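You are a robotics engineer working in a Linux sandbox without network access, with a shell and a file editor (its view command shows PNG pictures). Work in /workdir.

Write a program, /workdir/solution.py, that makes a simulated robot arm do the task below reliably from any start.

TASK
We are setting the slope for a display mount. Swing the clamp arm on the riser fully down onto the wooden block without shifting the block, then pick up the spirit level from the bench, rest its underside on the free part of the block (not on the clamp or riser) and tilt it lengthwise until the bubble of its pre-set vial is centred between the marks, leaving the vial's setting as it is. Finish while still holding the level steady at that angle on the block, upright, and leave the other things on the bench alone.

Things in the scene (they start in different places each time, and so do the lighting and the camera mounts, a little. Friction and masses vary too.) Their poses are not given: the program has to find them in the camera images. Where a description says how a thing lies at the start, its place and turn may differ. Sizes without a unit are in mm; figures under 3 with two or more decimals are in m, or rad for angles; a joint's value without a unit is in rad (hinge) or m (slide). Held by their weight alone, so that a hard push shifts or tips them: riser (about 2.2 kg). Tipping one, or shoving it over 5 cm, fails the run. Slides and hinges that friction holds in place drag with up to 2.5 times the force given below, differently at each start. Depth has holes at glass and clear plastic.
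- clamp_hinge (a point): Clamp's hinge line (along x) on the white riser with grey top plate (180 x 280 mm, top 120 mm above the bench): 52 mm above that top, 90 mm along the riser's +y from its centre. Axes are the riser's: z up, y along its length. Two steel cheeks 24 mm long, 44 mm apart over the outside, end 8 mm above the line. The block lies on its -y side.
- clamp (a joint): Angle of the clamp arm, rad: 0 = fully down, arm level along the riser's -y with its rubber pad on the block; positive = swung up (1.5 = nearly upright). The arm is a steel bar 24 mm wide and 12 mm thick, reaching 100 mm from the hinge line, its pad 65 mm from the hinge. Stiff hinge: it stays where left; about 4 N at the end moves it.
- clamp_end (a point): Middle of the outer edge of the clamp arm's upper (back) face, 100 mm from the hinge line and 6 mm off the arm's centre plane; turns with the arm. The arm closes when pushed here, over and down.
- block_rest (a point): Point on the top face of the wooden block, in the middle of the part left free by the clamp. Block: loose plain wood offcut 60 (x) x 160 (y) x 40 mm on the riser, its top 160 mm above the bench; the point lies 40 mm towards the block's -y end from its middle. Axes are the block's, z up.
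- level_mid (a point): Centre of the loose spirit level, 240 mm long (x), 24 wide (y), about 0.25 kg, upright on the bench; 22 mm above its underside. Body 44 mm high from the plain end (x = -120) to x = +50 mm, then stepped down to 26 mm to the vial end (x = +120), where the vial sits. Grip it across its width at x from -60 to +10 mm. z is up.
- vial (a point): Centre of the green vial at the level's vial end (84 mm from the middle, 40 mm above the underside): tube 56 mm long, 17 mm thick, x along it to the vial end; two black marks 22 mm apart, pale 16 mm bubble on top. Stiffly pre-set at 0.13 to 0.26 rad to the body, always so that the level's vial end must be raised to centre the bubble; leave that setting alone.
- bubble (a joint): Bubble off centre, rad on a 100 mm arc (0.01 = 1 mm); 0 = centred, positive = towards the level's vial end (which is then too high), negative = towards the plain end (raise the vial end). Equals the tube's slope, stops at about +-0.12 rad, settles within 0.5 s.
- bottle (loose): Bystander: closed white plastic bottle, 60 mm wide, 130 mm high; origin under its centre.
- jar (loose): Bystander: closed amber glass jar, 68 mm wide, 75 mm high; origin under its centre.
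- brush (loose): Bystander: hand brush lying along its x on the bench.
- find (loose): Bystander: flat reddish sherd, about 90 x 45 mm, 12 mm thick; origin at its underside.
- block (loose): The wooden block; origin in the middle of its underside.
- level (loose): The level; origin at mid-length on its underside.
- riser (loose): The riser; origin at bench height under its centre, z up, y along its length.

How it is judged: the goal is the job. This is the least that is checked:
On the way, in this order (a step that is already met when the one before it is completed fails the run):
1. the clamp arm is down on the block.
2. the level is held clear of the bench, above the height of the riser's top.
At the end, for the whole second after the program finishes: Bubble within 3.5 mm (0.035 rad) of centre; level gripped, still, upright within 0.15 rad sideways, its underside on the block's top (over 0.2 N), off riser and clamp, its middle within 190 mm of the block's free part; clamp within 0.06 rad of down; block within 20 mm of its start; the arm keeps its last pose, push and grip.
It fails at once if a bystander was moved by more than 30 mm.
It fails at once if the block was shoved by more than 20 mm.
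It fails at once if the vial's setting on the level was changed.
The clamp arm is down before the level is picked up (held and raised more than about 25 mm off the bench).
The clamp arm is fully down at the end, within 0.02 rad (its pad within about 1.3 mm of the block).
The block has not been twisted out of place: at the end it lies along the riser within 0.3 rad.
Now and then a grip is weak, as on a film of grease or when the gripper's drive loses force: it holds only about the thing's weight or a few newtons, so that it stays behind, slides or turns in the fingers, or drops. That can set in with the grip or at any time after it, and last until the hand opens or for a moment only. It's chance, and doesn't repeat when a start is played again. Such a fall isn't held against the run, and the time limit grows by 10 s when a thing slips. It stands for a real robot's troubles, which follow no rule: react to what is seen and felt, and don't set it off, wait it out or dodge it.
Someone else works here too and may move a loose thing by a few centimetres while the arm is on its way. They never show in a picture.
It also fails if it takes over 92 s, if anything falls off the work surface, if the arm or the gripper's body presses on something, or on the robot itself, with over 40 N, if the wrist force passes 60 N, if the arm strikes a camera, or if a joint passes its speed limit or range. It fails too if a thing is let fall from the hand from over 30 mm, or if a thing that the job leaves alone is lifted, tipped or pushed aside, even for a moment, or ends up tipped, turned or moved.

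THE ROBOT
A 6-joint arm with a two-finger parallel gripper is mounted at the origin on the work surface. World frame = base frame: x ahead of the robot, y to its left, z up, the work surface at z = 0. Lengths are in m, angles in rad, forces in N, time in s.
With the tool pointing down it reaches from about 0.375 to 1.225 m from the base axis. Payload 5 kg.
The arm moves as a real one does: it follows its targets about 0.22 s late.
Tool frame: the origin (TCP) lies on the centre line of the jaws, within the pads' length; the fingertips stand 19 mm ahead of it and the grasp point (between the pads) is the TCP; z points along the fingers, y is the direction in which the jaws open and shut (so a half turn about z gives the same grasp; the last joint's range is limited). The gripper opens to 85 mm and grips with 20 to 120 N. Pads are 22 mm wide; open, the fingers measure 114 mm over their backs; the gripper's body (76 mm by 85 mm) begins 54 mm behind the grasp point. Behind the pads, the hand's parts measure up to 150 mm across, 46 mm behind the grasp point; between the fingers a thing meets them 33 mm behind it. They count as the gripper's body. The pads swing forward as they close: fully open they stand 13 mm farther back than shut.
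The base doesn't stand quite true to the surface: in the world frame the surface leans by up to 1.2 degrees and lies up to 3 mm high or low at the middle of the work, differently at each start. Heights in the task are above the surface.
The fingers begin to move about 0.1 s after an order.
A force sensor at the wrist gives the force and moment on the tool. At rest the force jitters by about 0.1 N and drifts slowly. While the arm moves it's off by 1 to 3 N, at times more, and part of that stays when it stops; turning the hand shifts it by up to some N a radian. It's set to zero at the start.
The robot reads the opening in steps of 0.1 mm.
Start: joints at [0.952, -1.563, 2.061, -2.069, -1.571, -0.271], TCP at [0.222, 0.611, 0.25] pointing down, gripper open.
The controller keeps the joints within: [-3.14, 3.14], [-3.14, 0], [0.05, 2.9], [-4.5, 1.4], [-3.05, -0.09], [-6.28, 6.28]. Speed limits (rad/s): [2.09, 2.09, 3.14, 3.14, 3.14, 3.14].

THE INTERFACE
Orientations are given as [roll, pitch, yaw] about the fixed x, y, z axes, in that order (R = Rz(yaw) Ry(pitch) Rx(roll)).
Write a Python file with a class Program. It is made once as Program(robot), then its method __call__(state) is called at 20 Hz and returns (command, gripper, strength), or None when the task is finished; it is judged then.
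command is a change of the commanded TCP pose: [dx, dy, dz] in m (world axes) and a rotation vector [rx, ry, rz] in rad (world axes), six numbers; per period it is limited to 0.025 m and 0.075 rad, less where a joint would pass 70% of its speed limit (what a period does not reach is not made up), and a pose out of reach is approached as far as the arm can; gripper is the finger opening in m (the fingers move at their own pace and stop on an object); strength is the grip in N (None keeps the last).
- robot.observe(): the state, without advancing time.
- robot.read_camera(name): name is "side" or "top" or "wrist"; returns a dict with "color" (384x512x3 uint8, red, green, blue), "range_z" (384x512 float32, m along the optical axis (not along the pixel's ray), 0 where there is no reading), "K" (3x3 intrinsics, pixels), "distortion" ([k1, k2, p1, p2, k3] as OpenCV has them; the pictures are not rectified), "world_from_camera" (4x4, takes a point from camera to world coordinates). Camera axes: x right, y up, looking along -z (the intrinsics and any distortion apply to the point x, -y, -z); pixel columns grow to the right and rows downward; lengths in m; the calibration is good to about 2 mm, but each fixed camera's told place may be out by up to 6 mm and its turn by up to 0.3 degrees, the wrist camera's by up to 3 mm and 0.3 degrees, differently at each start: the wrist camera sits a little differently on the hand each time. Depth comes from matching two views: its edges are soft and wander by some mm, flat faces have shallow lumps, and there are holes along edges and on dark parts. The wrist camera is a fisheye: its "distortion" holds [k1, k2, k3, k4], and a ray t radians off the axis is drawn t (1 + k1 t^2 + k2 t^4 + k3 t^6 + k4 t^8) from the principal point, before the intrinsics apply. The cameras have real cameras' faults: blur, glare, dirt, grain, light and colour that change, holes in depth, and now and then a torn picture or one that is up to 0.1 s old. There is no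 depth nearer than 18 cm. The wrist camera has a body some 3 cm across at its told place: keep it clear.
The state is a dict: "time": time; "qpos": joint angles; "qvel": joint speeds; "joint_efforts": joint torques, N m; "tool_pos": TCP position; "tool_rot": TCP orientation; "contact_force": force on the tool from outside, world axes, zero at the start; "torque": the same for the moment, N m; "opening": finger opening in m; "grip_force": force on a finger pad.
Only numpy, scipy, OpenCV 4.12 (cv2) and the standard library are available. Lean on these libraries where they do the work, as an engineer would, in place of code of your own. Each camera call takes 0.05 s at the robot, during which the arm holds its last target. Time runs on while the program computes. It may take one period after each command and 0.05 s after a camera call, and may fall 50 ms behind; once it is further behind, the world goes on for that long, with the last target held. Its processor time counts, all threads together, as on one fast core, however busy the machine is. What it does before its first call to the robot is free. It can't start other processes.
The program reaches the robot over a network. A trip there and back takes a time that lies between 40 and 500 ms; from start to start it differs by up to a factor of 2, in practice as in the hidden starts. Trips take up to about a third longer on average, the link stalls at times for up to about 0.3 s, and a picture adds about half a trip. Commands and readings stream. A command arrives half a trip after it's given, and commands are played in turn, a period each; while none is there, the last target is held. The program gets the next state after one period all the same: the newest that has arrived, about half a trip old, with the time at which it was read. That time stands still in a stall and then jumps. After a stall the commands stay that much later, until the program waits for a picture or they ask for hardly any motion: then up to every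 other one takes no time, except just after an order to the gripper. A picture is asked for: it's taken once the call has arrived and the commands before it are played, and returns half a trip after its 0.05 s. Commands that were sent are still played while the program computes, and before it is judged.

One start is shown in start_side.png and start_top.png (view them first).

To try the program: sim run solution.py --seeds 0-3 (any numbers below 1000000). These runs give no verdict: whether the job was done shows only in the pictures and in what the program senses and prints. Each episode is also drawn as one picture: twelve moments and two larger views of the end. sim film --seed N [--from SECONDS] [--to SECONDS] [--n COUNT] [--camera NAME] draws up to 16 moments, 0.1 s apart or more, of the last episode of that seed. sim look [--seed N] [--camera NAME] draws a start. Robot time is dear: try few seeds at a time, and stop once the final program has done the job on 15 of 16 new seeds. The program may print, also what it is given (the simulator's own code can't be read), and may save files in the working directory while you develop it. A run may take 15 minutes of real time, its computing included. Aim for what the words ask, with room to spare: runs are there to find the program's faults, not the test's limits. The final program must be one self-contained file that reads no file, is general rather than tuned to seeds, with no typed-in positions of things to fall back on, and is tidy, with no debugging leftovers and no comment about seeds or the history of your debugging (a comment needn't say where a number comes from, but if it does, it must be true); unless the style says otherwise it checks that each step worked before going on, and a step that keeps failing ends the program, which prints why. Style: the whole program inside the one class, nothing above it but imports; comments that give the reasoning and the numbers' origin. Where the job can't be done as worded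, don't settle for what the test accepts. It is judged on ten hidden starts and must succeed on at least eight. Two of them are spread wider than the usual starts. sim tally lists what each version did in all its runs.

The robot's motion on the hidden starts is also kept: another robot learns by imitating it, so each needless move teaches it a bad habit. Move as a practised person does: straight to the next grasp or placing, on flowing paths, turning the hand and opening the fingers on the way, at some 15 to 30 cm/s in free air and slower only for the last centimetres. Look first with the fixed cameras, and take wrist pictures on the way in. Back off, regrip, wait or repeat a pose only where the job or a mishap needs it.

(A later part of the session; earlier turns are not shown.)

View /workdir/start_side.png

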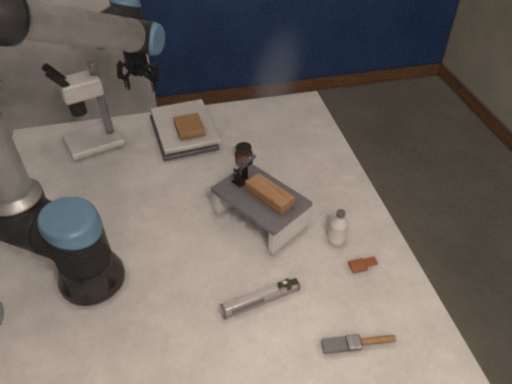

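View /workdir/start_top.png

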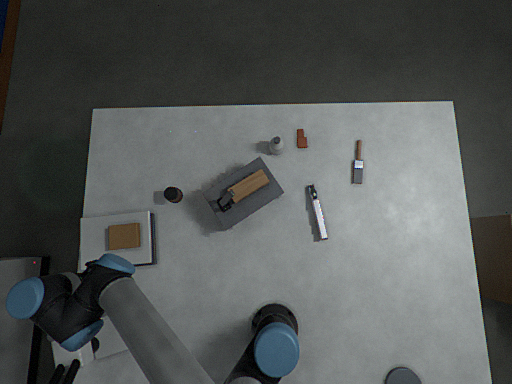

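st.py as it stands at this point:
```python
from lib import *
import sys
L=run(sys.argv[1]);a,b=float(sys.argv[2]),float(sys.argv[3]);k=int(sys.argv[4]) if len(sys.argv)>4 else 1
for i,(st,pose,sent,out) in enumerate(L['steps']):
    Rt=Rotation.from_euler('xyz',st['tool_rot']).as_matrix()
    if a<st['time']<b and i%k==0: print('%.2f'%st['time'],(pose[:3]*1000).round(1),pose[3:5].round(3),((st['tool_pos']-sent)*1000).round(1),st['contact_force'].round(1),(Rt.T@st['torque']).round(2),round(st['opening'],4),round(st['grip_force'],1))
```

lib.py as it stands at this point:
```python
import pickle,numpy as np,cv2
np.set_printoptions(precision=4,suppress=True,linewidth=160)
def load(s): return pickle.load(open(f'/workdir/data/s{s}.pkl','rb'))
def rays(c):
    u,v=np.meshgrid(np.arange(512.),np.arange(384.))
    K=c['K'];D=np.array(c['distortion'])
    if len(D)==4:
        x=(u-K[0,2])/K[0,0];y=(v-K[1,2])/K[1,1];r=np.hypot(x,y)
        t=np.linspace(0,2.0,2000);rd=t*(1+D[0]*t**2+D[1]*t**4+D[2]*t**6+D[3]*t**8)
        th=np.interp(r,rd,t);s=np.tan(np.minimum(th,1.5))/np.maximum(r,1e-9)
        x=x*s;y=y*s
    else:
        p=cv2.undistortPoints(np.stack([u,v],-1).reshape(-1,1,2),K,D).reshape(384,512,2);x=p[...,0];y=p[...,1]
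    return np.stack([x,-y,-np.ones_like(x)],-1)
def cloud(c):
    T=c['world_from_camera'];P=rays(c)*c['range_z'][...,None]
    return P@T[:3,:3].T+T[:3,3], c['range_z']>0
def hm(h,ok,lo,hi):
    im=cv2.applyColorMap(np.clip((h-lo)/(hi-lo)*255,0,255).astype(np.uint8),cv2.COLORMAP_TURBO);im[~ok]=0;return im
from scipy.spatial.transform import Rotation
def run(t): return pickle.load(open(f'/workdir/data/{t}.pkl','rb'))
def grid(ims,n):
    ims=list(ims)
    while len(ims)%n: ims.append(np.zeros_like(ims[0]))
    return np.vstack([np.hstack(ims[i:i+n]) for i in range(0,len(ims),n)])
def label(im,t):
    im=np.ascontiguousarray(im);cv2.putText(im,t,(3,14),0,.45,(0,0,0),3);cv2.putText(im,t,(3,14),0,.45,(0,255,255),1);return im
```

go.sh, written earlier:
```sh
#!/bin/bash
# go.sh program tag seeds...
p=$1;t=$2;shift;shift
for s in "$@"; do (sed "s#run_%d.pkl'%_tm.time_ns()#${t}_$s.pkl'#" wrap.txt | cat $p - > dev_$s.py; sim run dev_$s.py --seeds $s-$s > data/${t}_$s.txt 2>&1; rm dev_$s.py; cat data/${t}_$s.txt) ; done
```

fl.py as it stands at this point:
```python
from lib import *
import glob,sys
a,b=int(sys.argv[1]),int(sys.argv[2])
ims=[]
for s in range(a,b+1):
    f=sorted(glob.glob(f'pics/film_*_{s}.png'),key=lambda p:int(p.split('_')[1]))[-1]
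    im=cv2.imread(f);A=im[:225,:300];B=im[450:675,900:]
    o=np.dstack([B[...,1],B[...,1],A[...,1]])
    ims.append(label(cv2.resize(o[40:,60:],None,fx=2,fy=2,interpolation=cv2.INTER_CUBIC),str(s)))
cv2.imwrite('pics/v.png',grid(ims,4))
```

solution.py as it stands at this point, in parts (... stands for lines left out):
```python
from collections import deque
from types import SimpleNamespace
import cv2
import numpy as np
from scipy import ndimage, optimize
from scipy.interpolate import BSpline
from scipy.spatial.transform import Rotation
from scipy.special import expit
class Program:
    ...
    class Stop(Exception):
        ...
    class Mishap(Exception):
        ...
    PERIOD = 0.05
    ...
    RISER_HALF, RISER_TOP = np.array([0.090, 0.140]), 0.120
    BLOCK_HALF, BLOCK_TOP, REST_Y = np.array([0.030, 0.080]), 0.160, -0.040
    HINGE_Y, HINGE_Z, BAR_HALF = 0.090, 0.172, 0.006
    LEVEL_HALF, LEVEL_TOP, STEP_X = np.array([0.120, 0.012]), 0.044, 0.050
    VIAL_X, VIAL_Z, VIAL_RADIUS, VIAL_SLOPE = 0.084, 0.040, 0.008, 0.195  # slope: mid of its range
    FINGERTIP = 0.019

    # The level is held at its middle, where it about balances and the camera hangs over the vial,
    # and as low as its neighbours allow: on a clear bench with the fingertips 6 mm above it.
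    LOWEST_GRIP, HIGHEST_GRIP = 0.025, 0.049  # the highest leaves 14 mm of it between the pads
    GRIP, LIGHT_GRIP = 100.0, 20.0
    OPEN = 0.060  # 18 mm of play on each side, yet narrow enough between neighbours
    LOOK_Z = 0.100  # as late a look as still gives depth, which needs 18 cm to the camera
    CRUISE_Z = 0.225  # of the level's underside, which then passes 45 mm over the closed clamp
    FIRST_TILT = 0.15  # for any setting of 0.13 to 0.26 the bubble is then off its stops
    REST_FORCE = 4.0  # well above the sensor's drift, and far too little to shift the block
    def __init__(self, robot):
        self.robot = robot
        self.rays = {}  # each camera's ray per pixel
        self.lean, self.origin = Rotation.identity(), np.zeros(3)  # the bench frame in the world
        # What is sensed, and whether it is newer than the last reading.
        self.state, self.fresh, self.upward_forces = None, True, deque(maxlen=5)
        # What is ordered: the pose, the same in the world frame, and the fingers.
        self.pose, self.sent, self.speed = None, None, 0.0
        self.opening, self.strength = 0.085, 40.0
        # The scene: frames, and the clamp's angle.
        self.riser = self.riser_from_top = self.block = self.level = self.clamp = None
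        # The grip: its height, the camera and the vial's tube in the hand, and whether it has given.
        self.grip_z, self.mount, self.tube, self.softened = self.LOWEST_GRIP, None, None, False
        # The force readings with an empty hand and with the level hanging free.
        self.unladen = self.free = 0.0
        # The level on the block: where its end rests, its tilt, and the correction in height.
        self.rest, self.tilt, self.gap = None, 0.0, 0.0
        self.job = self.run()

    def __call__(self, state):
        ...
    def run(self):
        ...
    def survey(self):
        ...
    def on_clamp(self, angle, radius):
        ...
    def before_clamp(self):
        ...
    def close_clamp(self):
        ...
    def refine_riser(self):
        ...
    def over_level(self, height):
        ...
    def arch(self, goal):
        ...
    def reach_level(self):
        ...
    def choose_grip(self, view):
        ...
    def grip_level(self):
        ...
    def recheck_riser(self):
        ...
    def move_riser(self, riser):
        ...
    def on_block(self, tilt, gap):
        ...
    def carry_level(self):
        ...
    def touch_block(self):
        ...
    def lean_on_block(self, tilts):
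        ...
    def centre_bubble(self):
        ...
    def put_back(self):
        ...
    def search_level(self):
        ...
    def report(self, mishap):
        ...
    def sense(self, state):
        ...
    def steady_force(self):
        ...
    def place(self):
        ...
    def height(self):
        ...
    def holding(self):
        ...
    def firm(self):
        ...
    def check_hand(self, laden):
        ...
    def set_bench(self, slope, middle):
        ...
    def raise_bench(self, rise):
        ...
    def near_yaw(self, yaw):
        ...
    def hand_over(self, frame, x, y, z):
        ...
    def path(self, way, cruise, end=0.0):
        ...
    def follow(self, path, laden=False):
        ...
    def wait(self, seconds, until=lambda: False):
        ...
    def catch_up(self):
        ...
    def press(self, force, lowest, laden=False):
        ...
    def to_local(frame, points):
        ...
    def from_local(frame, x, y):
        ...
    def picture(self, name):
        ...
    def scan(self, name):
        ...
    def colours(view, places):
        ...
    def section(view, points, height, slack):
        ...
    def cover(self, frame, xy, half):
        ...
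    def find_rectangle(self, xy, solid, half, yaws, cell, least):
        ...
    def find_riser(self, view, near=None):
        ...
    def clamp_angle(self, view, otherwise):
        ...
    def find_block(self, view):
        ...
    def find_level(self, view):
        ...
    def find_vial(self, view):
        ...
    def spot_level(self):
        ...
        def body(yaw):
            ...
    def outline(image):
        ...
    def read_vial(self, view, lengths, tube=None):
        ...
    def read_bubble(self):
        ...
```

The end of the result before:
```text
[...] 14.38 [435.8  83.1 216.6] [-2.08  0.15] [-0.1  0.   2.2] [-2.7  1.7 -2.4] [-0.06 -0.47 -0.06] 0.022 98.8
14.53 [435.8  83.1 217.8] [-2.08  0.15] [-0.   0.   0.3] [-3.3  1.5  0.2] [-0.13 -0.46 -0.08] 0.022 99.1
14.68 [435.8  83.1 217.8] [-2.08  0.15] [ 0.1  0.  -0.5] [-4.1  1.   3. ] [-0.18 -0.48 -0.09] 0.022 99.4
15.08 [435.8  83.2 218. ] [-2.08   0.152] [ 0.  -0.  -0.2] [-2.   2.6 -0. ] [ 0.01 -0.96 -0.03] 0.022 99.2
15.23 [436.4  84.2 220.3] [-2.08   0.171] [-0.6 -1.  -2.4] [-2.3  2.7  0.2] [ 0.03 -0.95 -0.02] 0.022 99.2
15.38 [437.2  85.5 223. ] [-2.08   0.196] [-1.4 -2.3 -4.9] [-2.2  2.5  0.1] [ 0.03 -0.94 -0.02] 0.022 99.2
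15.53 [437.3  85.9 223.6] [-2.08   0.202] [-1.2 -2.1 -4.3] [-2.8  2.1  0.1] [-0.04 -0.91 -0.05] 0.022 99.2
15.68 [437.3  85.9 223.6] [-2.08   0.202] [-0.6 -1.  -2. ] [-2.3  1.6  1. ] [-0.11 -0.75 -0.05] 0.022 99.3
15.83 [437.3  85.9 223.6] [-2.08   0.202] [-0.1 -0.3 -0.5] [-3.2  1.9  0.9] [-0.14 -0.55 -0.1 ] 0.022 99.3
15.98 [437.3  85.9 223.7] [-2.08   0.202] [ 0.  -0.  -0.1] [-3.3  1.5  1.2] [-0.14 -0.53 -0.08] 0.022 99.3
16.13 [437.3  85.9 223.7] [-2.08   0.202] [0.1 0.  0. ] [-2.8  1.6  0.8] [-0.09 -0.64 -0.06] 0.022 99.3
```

```bash
cd /workdir; sed -i "s/# The grip: its height, the camera and the vial's tube in the hand, and whether it has given./# The grip: its height, the camera and the vial's tube in the hand, and if it ever gave./" solution.py; awk 'length>100{print FILENAME": "FNR}' solution.py; sed 's/LOWEST_GRIP, HIGHEST_GRIP = 0.025, 0.049/LOWEST_GRIP, HIGHEST_GRIP = 0.0489, 0.049/' solution.py > hi.py; (./go.sh hi.py i 104 &  ./go.sh hi.py i 211 & wait); sim tally | tail -3; python3 st.py i_104 9.5 20 6;  python3 st.py i_211 10 20 6
```

View /workdir/pics/film_72_207.png

```text
seed 104: ran (17.87 s, 0.16 s of it while the program computed)
  peaks (forces smoothed over 0.04 s; joint_speed as a share of its limit): {'wrist_N': 30.67, 'joint_speed': 0.35}
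  printed:
    Done: bubble -0.2 mm, 3.3 N on the block
seed 104 drawn, picture: /workdir/pics/film_74_104.png
1 run
seed 211: ran (18.33 s, 0.14 s of it while the program computed)
  peaks (forces smoothed over 0.04 s; joint_speed as a share of its limit): {'wrist_N': 39.28, 'joint_speed': 0.5}; upsets: ['level was moved 22 mm at 8.9 s']
  printed:
    Done: bubble +0.0 mm, 4.1 N on the block
seed 211 drawn, picture: /workdir/pics/film_73_211.png
1 run
version 47, dev_104.py: 1 runs, on seeds 104; peak wrist force 31 N, highest fall 0 mm, largest shift of a thing to be left alone 2 mm
version 48, dev_211.py: 1 runs, on seeds 211; peak wrist force 39 N, highest fall 0 mm, largest shift of a thing to be left alone 2 mm
The program as it stands hasn't run.
9.61 [ 480.  -324.5   48.9] [1.213 0.   ] [-0.   0.   1.1] [-0.3  0.1 -0.3] [-0.03 -0.02 -0.02] 0.0493 0.0
10.07 [ 480.  -324.5   52.1] [1.213 0.   ] [ 0.4 -0.4 -2.6] [-0.4  1.3 11.6] [ 0.35  0.38 -0.01] 0.0212 100.3
10.37 [ 480.  -324.5   96.8] [1.213 0.   ] [ -0.8   0.6 -44. ] [ 0.7 -0.4 -2.6] [-0.05  0.    0.01] 0.0212 98.7
10.67 [ 480.  -324.5  171.7] [1.213 0.   ] [ -1.1   0.7 -80.7] [ 0.7  0.5 -4.9] [-0.02  0.01  0.01] 0.0212 98.7
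10.97 [ 486.6 -310.4  240.6] [1.189 0.004] [ -7.2 -13.9 -79. ] [ 2.  -1.  -2.2] [-0.03  0.01  0.01] 0.0212 98.7
11.27 [ 517.1 -246.   262.2] [1.075 0.022] [-30.7 -65.8 -32.3] [ 0.7 -2.8 -0.4] [-0.03 -0.2   0.  ] 0.0212 98.7
11.57 [ 548.9 -178.6  270.1] [0.957 0.041] [-35.2 -75.7 -11.4] [-0.7 -0.7 -2.7] [-0.04 -0.07 -0.01] 0.0212 98.7
11.87 [ 580.9 -110.9  273.3] [0.837 0.06 ] [-35.6 -76.8  -4.7] [-0.7  0.6 -2.8] [-0.05 -0.11  0.  ] 0.0212 98.7
12.17 [612.9 -43.2 273.9] [0.718 0.08 ] [-35.7 -77.   -1.3] [-1.2 -0.6 -4.7] [-0.03 -0.16  0.02] 0.0212 98.7
12.47 [644.9  24.5 272.6] [0.599 0.099] [-35.8 -77.1   0.8] [-1.4 -1.3 -0.1] [-0.02 -0.21  0.01] 0.0212 98.7
12.77 [676.8  92.2 268.7] [0.48  0.118] [-35.7 -77.2   3.7] [-1.3 -0.1 -2.5] [-0.03 -0.25  0.01] 0.0212 98.7
13.07 [708.6 159.4 259.3] [0.361 0.137] [-35.4 -76.8   9.7] [ 0.6 -1.4 -2. ] [-0.03 -0.29 -0.01] 0.0212 98.7
13.37 [729.6 203.9 237.7] [0.283 0.149] [-24.6 -54.4  22.5] [-0.9 -2.2 -1.9] [ 0.  -0.3  0. ] 0.0212 98.7
13.67 [730.5 205.9 230.6] [0.28 0.15] [-3.9 -8.8 10.2] [ 0.6  1.1 -2.2] [ 0.11 -0.25 -0.  ] 0.0212 98.7
13.97 [730.5 205.9 229.4] [0.28 0.15] [-0.4 -0.5  1.5] [-0.6 -0.8 -3. ] [-0.02 -0.4  -0.  ] 0.0212 98.6
14.27 [730.5 205.9 227.6] [0.28 0.15] [-0.2 -0.   1.7] [-0.8 -0.9 -2.1] [-0.02 -0.4  -0.  ] 0.0212 98.6
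14.57 [730.5 205.9 227.2] [0.28 0.15] [-0.1 -0.   0.5] [-0.3 -0.8 -0.2] [ 0.01 -0.4   0.01] 0.0212 98.9
14.87 [730.5 205.9 227.2] [0.28 0.15] [ 0.  -0.  -0.2] [-1.  -1.   0.6] [ 0.   -0.61  0.  ] 0.0212 99.0
15.32 [727.7 205.  231.9] [0.28  0.193] [ 2.7  0.8 -4.7] [-1.  -1.3  0.1] [-0.06 -0.67 -0.  ] 0.0212 99.0
15.62 [724.6 204.2 236.5] [0.28  0.236] [ 3.4  1.  -5.4] [-0.7 -0.9  0.5] [-0.11 -0.77 -0.05] 0.0212 99.1
15.93 [724.6 204.2 236.5] [0.28  0.236] [ 0.4  0.1 -0.6] [-1.2 -1.6  0.7] [-0.15 -0.76 -0.06] 0.0212 99.1
16.23 [724.6 204.2 236.4] [0.28  0.236] [ 0.  -0.   0.1] [-0.5 -1.1  0.5] [-0.11 -0.79 -0.03] 0.0212 99.1
10.35 [ 519.6 -198.2   48.9] [2.424 0.   ] [-0.2 -0.1  0.9] [-1.1  1.   0.1] [-0.01 -0.04 -0.02] 0.0468 0.0
10.88 [ 519.6 -198.2   52. ] [2.424 0.   ] [ 0.5 -0.4 -2.5] [-2.8  2.9 14.5] [0.04 0.81 0.  ] 0.0214 99.6
11.18 [ 519.6 -198.2   95.3] [2.424 0.   ] [ -0.5   0.6 -44.6] [-0.7  1.6 -4.1] [ 0.    0.02 -0.01] 0.0214 97.9
11.47 [ 519.6 -198.2  168.9] [2.424 0.   ] [ -0.7   0.9 -87.3] [-0.6  1.4 -4.2] [ 0.01 -0.   -0.02] 0.0214 98.0
11.78 [ 516.8 -195.   242.1] [2.477 0.005] [  2.7  -2.7 -93.4] [-1.4 -0.4 -2.2] [ 0.01  0.01 -0.  ] 0.0214 98.0
12.07 [ 496.2 -171.9  269.2] [2.859 0.038] [ 22.  -24.4 -48. ] [-0.1  4.4 -1.7] [ 0.04 -0.14 -0.01] 0.0214 97.9
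12.38 [ 475.7 -148.8  273.9] [3.241 0.071] [ 26.  -29.1 -11.3] [-0.5  0.8 -2.3] [ 0.02 -0.09 -0.01] 0.0214 97.9
12.68 [ 455.1 -125.7  271.7] [3.623 0.105] [ 26.1 -29.2   0.3] [-1.7 -0.6 -2. ] [ 0.03 -0.18 -0.  ] 0.0214 98.0
12.97 [ 434.9 -103.   258.7] [3.999 0.137] [ 26.2 -29.4  13.2] [-3.   0.1 -4.3] [ 0.03 -0.27 -0.04] 0.0214 98.0
13.28 [427.2 -94.3 231.5] [4.143 0.15 ] [ 13.9 -15.5  31.4] [-2.5  0.8 -2.2] [-0.02 -0.36  0.  ] 0.0214 98.0
13.57 [427.2 -94.3 230.4] [4.143 0.15 ] [ 1.4 -1.6  7.7] [-2.9  0.7 -3.1] [-0.03 -0.45  0.  ] 0.0214 98.0
13.88 [427.2 -94.3 229.2] [4.143 0.15 ] [-0.1  0.   1.4] [-1.9  0.6 -3. ] [ 0.03 -0.43  0.01] 0.0214 98.0
14.18 [427.2 -94.3 227.4] [4.143 0.15 ] [-0.1  0.1  2. ] [-2.6  0.7 -3.1] [ 0.02 -0.41  0.01] 0.0214 98.0
14.47 [427.2 -94.3 225.6] [4.143 0.15 ] [-0.2  0.1  2.1] [-2.3  0.7 -2.6] [ 0.04 -0.42  0.01] 0.0214 98.0
14.78 [427.2 -94.3 223.8] [4.143 0.15 ] [-0.1  0.   2.2] [-2.9  0.1 -0.7] [-0.03 -0.43  0.01] 0.0214 98.2
15.07 [427.2 -94.3 225. ] [4.143 0.15 ] [ 0.1 -0.  -0.5] [-3.5 -0.3  2. ] [-0.06 -0.4  -0.02] 0.0214 98.6
15.62 [427.9 -93.2 227.2] [4.143 0.17 ] [-0.7 -1.1 -2.2] [-1.6  0.8  0.4] [ 0.09 -0.93  0.03] 0.0214 98.5
15.91 [430.1 -89.9 233.1] [4.143 0.225] [-2.5 -3.7 -6.8] [-2.4  0.9  0.5] [ 0.03 -0.87 -0.  ] 0.0214 98.5
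16.21 [430.3 -89.5 233.7] [4.143 0.231] [-0.7 -1.2 -2. ] [-3.8 -0.2  1.9] [-0.07 -0.47 -0.01] 0.0214 98.6
16.51 [430.3 -89.5 233.7] [4.143 0.231] [ 0.  -0.1 -0. ] [-2.9 -0.3  1.6] [ 0.   -0.52  0.01] 0.0214 98.7
```

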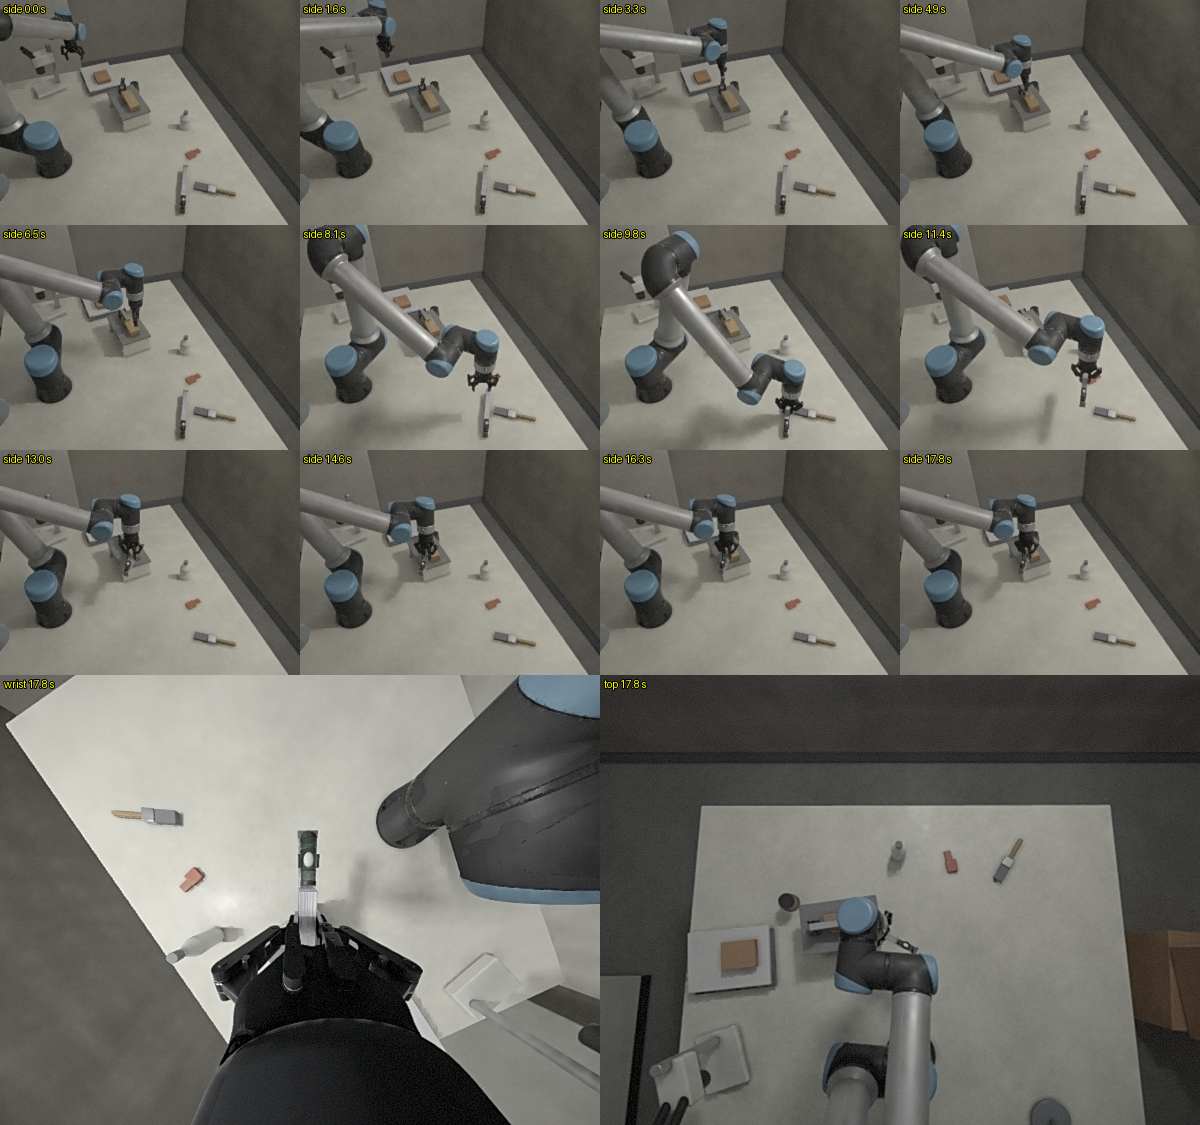

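```bash
cd /workdir; md5sum solution.py; for r in 300-303 304-307; do sim run solution.py --seeds $r | tee data/final2_$r.txt | grep -v -E "printed|drawn" | sed 's/peaks (.*limit)://'; sim tally | tail -1; done
```

```text
0bcfa2f25d2d0036972d08f70f3b15ca  solution.py
seed 300: ran (16.66 s, 0.15 s of it while the program computed)
   {'wrist_N': 28.83, 'joint_speed': 0.28}; upsets: ['level was moved 15 mm at 8.0 s']
    Done: bubble +0.2 mm, 4.0 N on the block
seed 301: ran (17.57 s, 0.16 s of it while the program computed)
   {'wrist_N': 30.36, 'joint_speed': 0.54}; upsets: ['level was moved 23 mm at 7.8 s']
    Done: bubble -0.2 mm, 3.4 N on the block
seed 302: ran (17.59 s, 0.17 s of it while the program computed)
   {'wrist_N': 34.66, 'joint_speed': 0.31}; upsets: ['level was moved 35 mm at 7.9 s']
    Done: bubble +0.0 mm, 4.0 N on the block
seed 303: ran (16.33 s, 0.16 s of it while the program computed)
   {'wrist_N': 31.14, 'joint_speed': 0.56}
    Done: bubble +0.2 mm, 4.5 N on the block
4 run
version 49, solution.py as it stands: 4 runs, on seeds 300-303; peak wrist force 35 N, highest fall 0 mm, largest shift of a thing to be left alone 2 mm
seed 304: ran (14.51 s, 0.24 s of it while the program computed)
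   {'wrist_N': 31.64, 'joint_speed': 0.26}
    Done: bubble -0.0 mm, 5.2 N on the block
seed 305: ran (16.56 s, 0.16 s of it while the program computed)
   {'wrist_N': 33.87, 'joint_speed': 0.28}; upsets: ['level was moved 32 mm at 7.7 s']
    Done: bubble +0.4 mm, 5.6 N on the block
seed 306: ran (16.39 s, 0.2 s of it while the program computed)
   {'wrist_N': 31.12, 'joint_speed': 0.35}; upsets: ['level was moved 31 mm at 7.8 s']
    Done: bubble -0.4 mm, 4.8 N on the block
seed 307: ran (16.7 s, 0.16 s of it while the program computed)
   {'wrist_N': 32.99, 'joint_speed': 0.3}
    Done: bubble -0.6 mm, 5.8 N on the block
4 run
version 49, solution.py as it stands: 8 runs, on seeds 300-307; peak wrist force 35 N, highest fall 0 mm, largest shift of a thing to be left alone 2 mm
```

```bash
cd /workdir; for r in 308-311 312-315; do sim run solution.py --seeds $r | tee data/final2_$r.txt | grep -v -E "printed|drawn" | sed 's/peaks (.*limit)://'; sim tally | tail -1; done; python3 fl.py 300 315; python3 - <<'E'
from lib import *
import glob
ims=[]
for s in range(300,316):
    im=cv2.imread(glob.glob(f'pics/film_*_{s}.png')[0])
    w=cv2.resize(im[800:920,260:360],(250,300),interpolation=cv2.INTER_CUBIC)
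    sd=cv2.resize(im[470:590,990:1110],(300,300),interpolation=cv2.INTER_CUBIC)
    ims.append(label(np.hstack([w[:,35:215],sd]),str(s)))
cv2.imwrite('pics/w.png',grid(ims,4))
E
```

View /workdir/pics/v.png

View /workdir/pics/w.png

```text
seed 308: ran (19.23 s, 0.17 s of it while the program computed)
   {'wrist_N': 34.3, 'joint_speed': 0.3}; upsets: ['level was moved 21 mm at 8.2 s']
    Done: bubble +0.2 mm, 4.2 N on the block
seed 309: ran (17.97 s, 0.16 s of it while the program computed)
   {'wrist_N': 40.39, 'joint_speed': 0.35}
    Done: bubble +0.0 mm, 4.3 N on the block
seed 310: ran (16.87 s, 0.14 s of it while the program computed)
   {'wrist_N': 32.67, 'joint_speed': 0.36}
    Done: bubble -0.4 mm, 4.3 N on the block
seed 311: ran (14.55 s, 0.16 s of it while the program computed)
   {'wrist_N': 35.41, 'joint_speed': 0.3}
    Done: bubble -0.2 mm, 4.2 N on the block
4 run
version 49, solution.py as it stands: 12 runs, on seeds 300-311; peak wrist force 40 N, highest fall 0 mm, largest shift of a thing to be left alone 2 mm
seed 312: ran (15.24 s, 0.15 s of it while the program computed)
   {'wrist_N': 36.13, 'joint_speed': 0.3}; upsets: ['level was moved 31 mm at 7.7 s']
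    Done: bubble +0.2 mm, 5.5 N on the block
seed 313: ran (17.35 s, 0.17 s of it while the program computed)
   {'wrist_N': 34.21, 'joint_speed': 0.56}; upsets: ['level was moved 16 mm at 7.4 s']
    Done: bubble -0.0 mm, 3.7 N on the block
seed 314: ran (19.29 s, 0.22 s of it while the program computed)
   {'wrist_N': 31.55, 'joint_speed': 0.27}; upsets: ['level was moved 18 mm at 9.0 s']
    Done: bubble +0.4 mm, 4.3 N on the block
seed 315: ran (17.56 s, 0.16 s of it while the program computed)
   {'wrist_N': 37.94, 'joint_speed': 0.3}
    At 9.7 s: the grip is weak
    Done: bubble -0.2 mm, 4.5 N on the block
4 run
version 49, solution.py as it stands: 16 runs, on seeds 300-315; peak wrist force 40 N, highest fall 0 mm, largest shift of a thing to be left alone 2 mm
```

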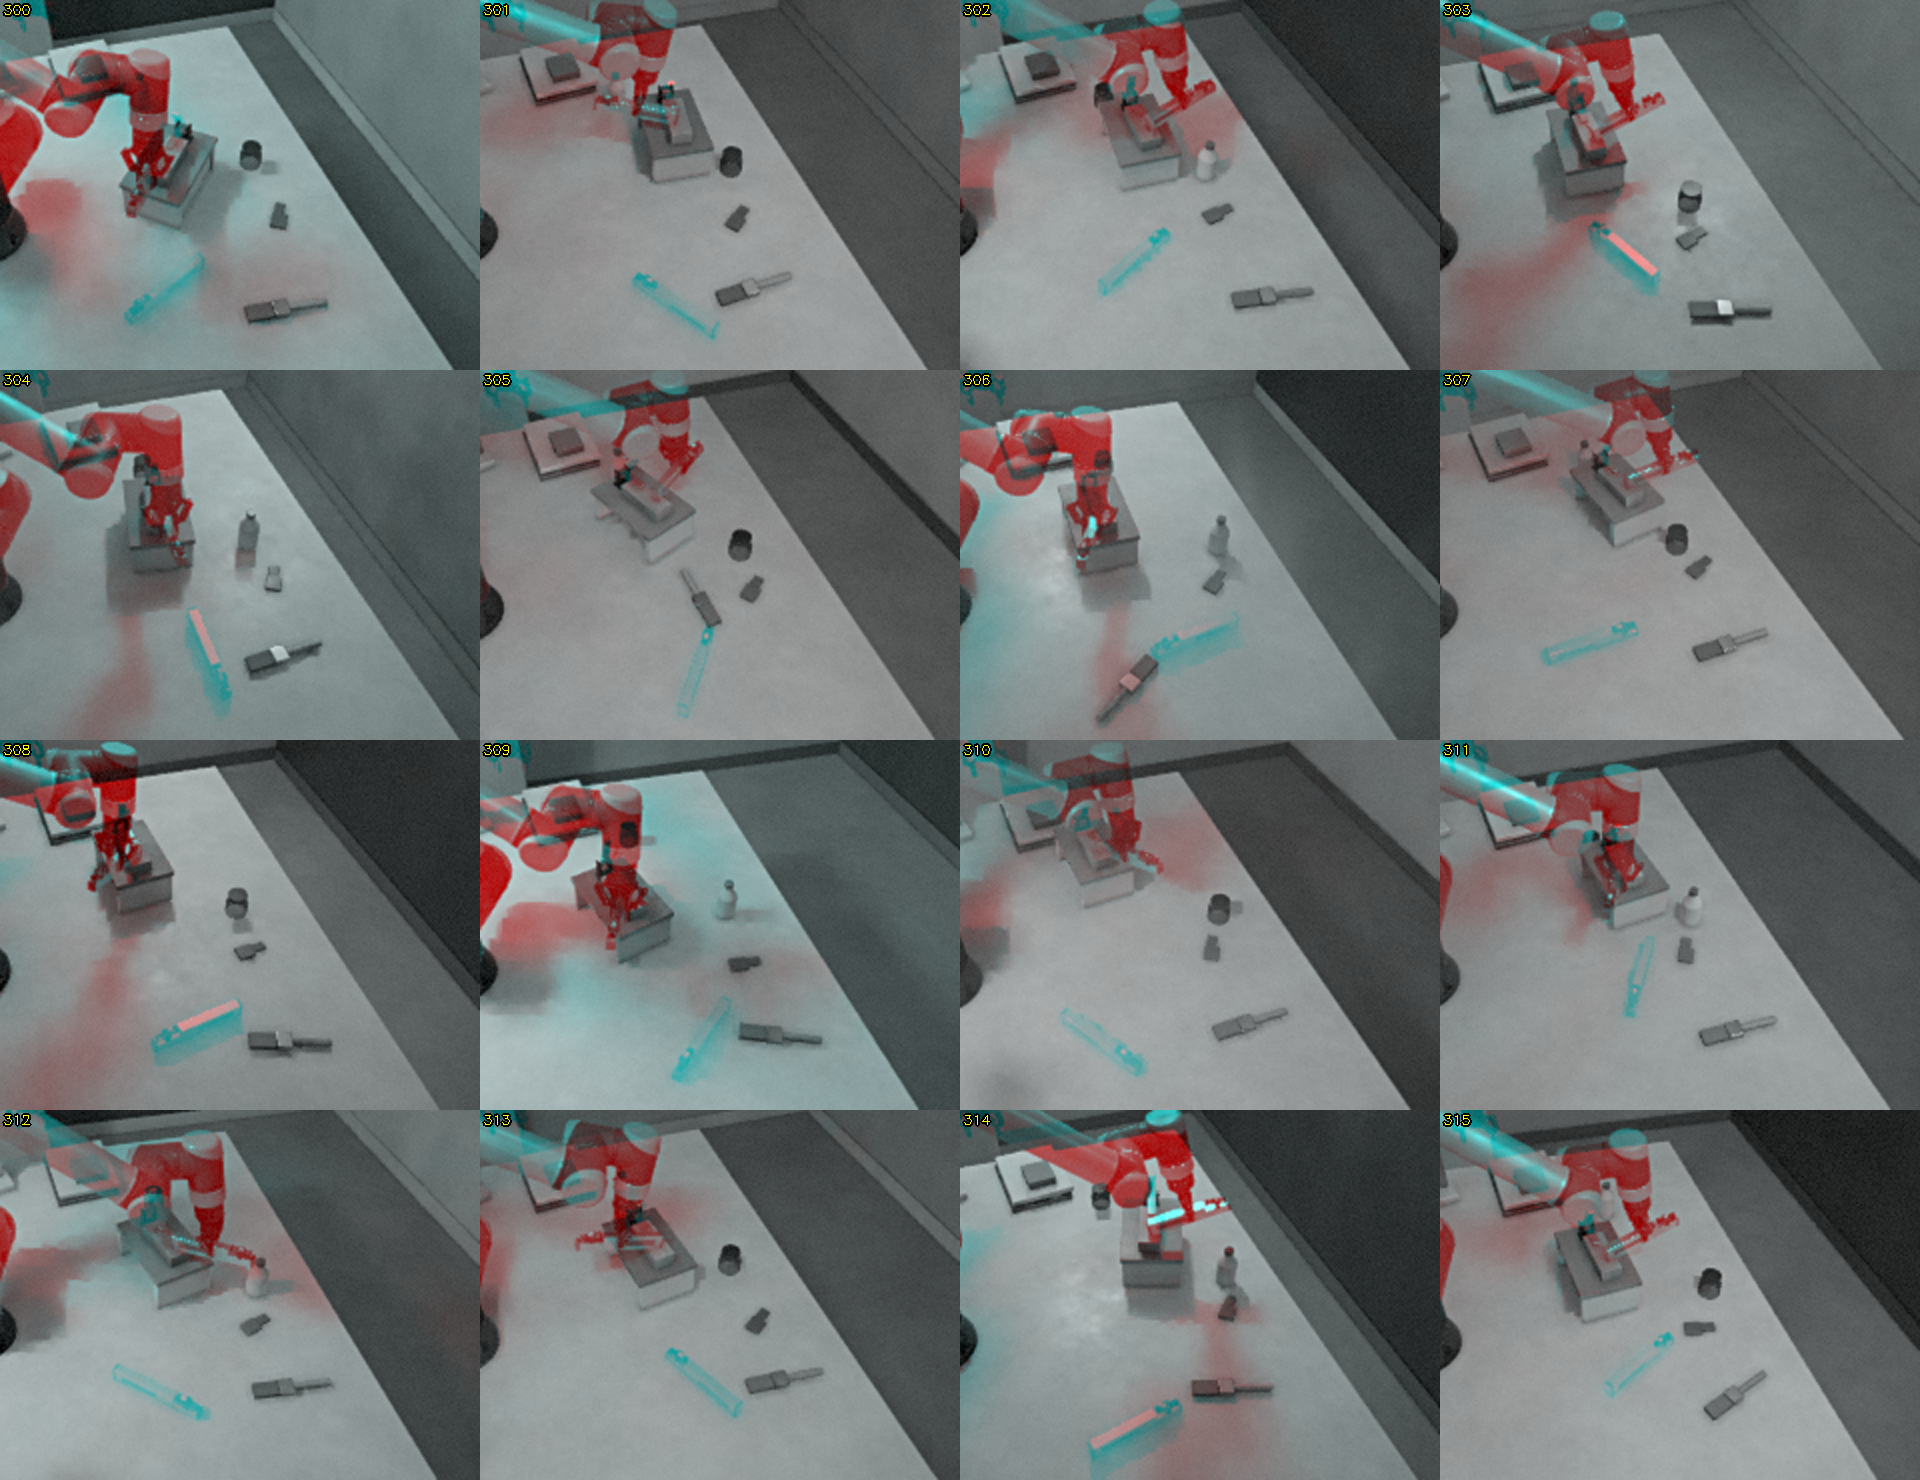

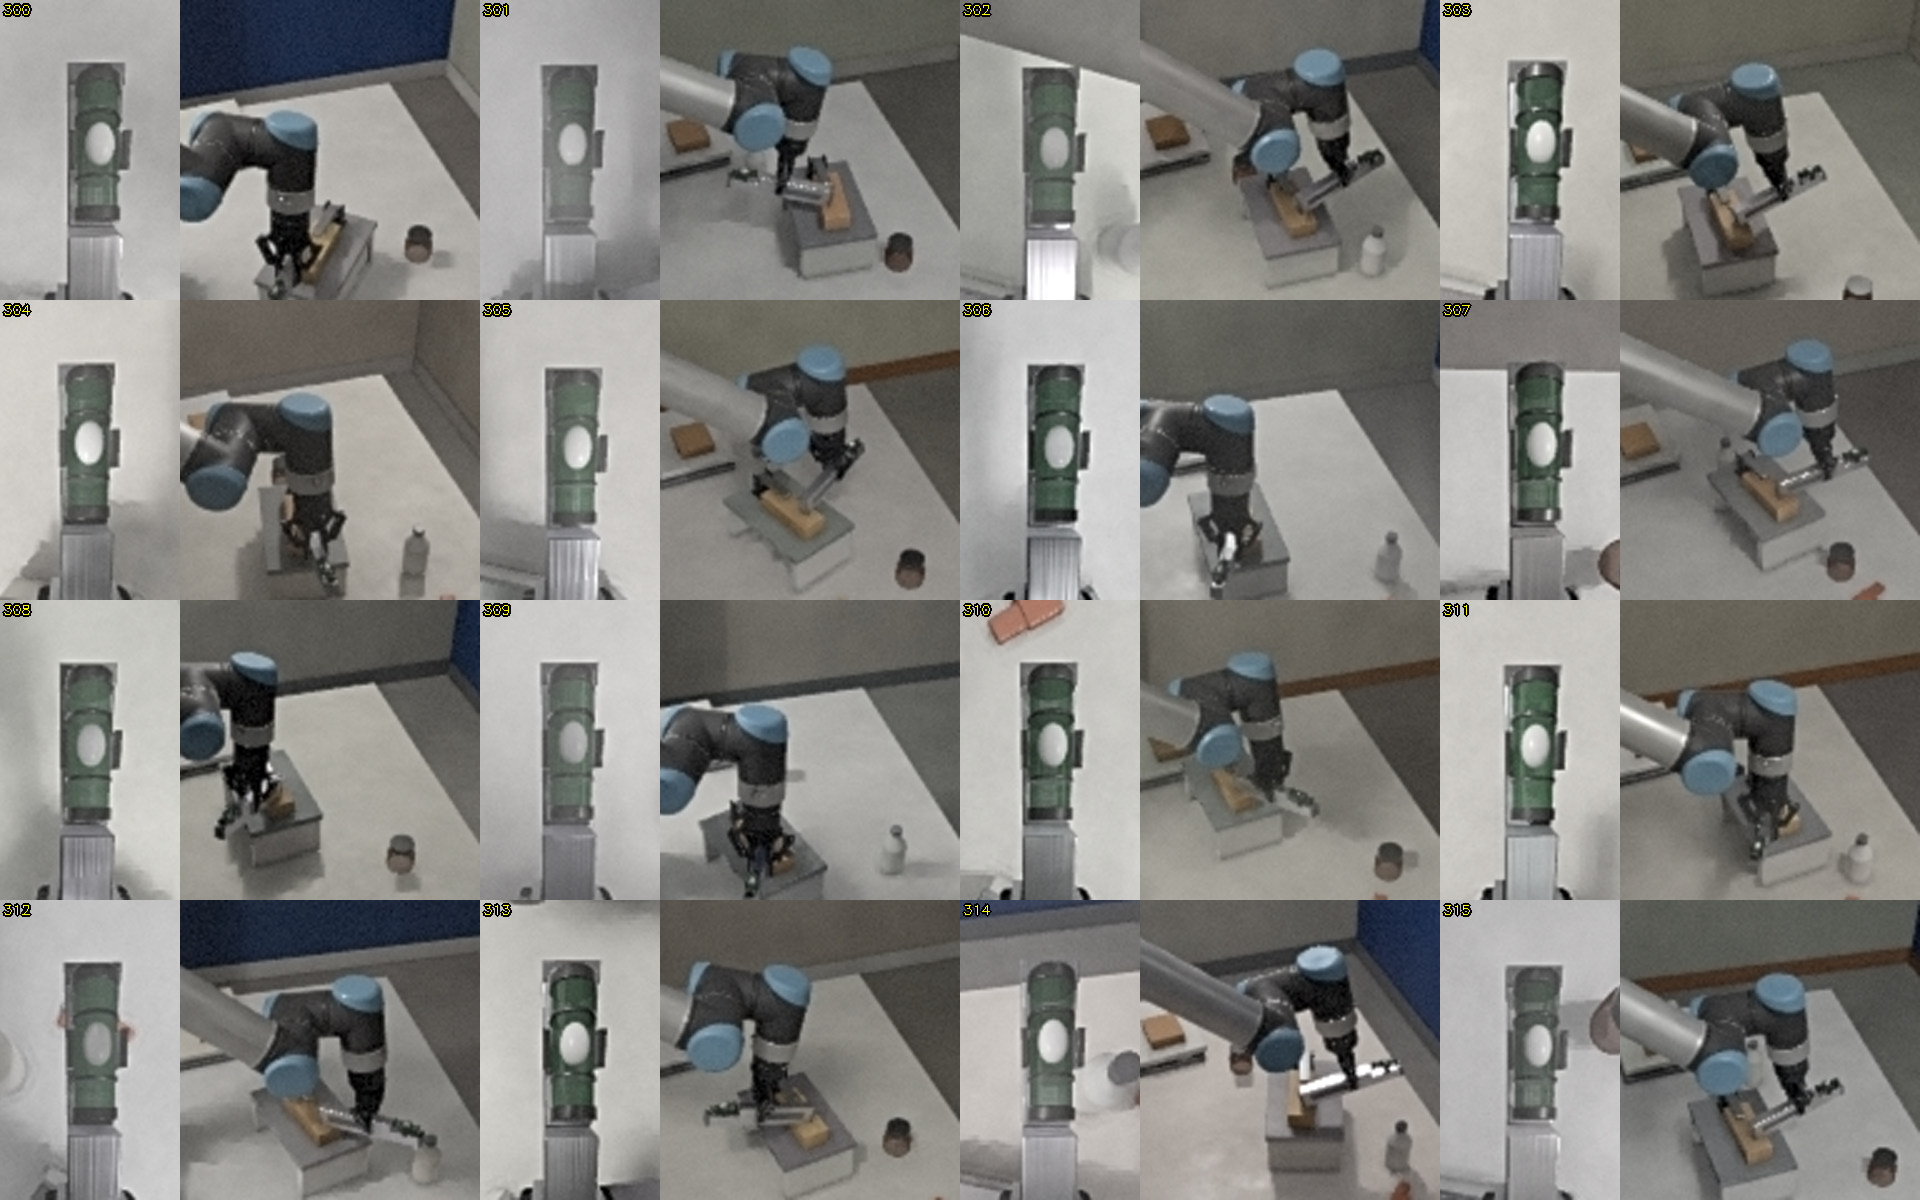

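```bash
cd /workdir; for f in *; do case $f in solution.py|start_side.png|start_top.png|pics|dev) ;; *) mv $f dev/;; esac; done; ls; md5sum solution.py; sim tally | tail -1; grep -n -i -E "seed|debug|open\(|pickle" solution.py; wc -l solution.py
```

```text
dev
pics
solution.py
start_side.png
start_top.png
0bcfa2f25d2d0036972d08f70f3b15ca  solution.py
version 49, solution.py as it stands: 16 runs, on seeds 300-315; peak wrist force 40 N, highest fall 0 mm, largest shift of a thing to be left alone 2 mm
766 solution.py
```

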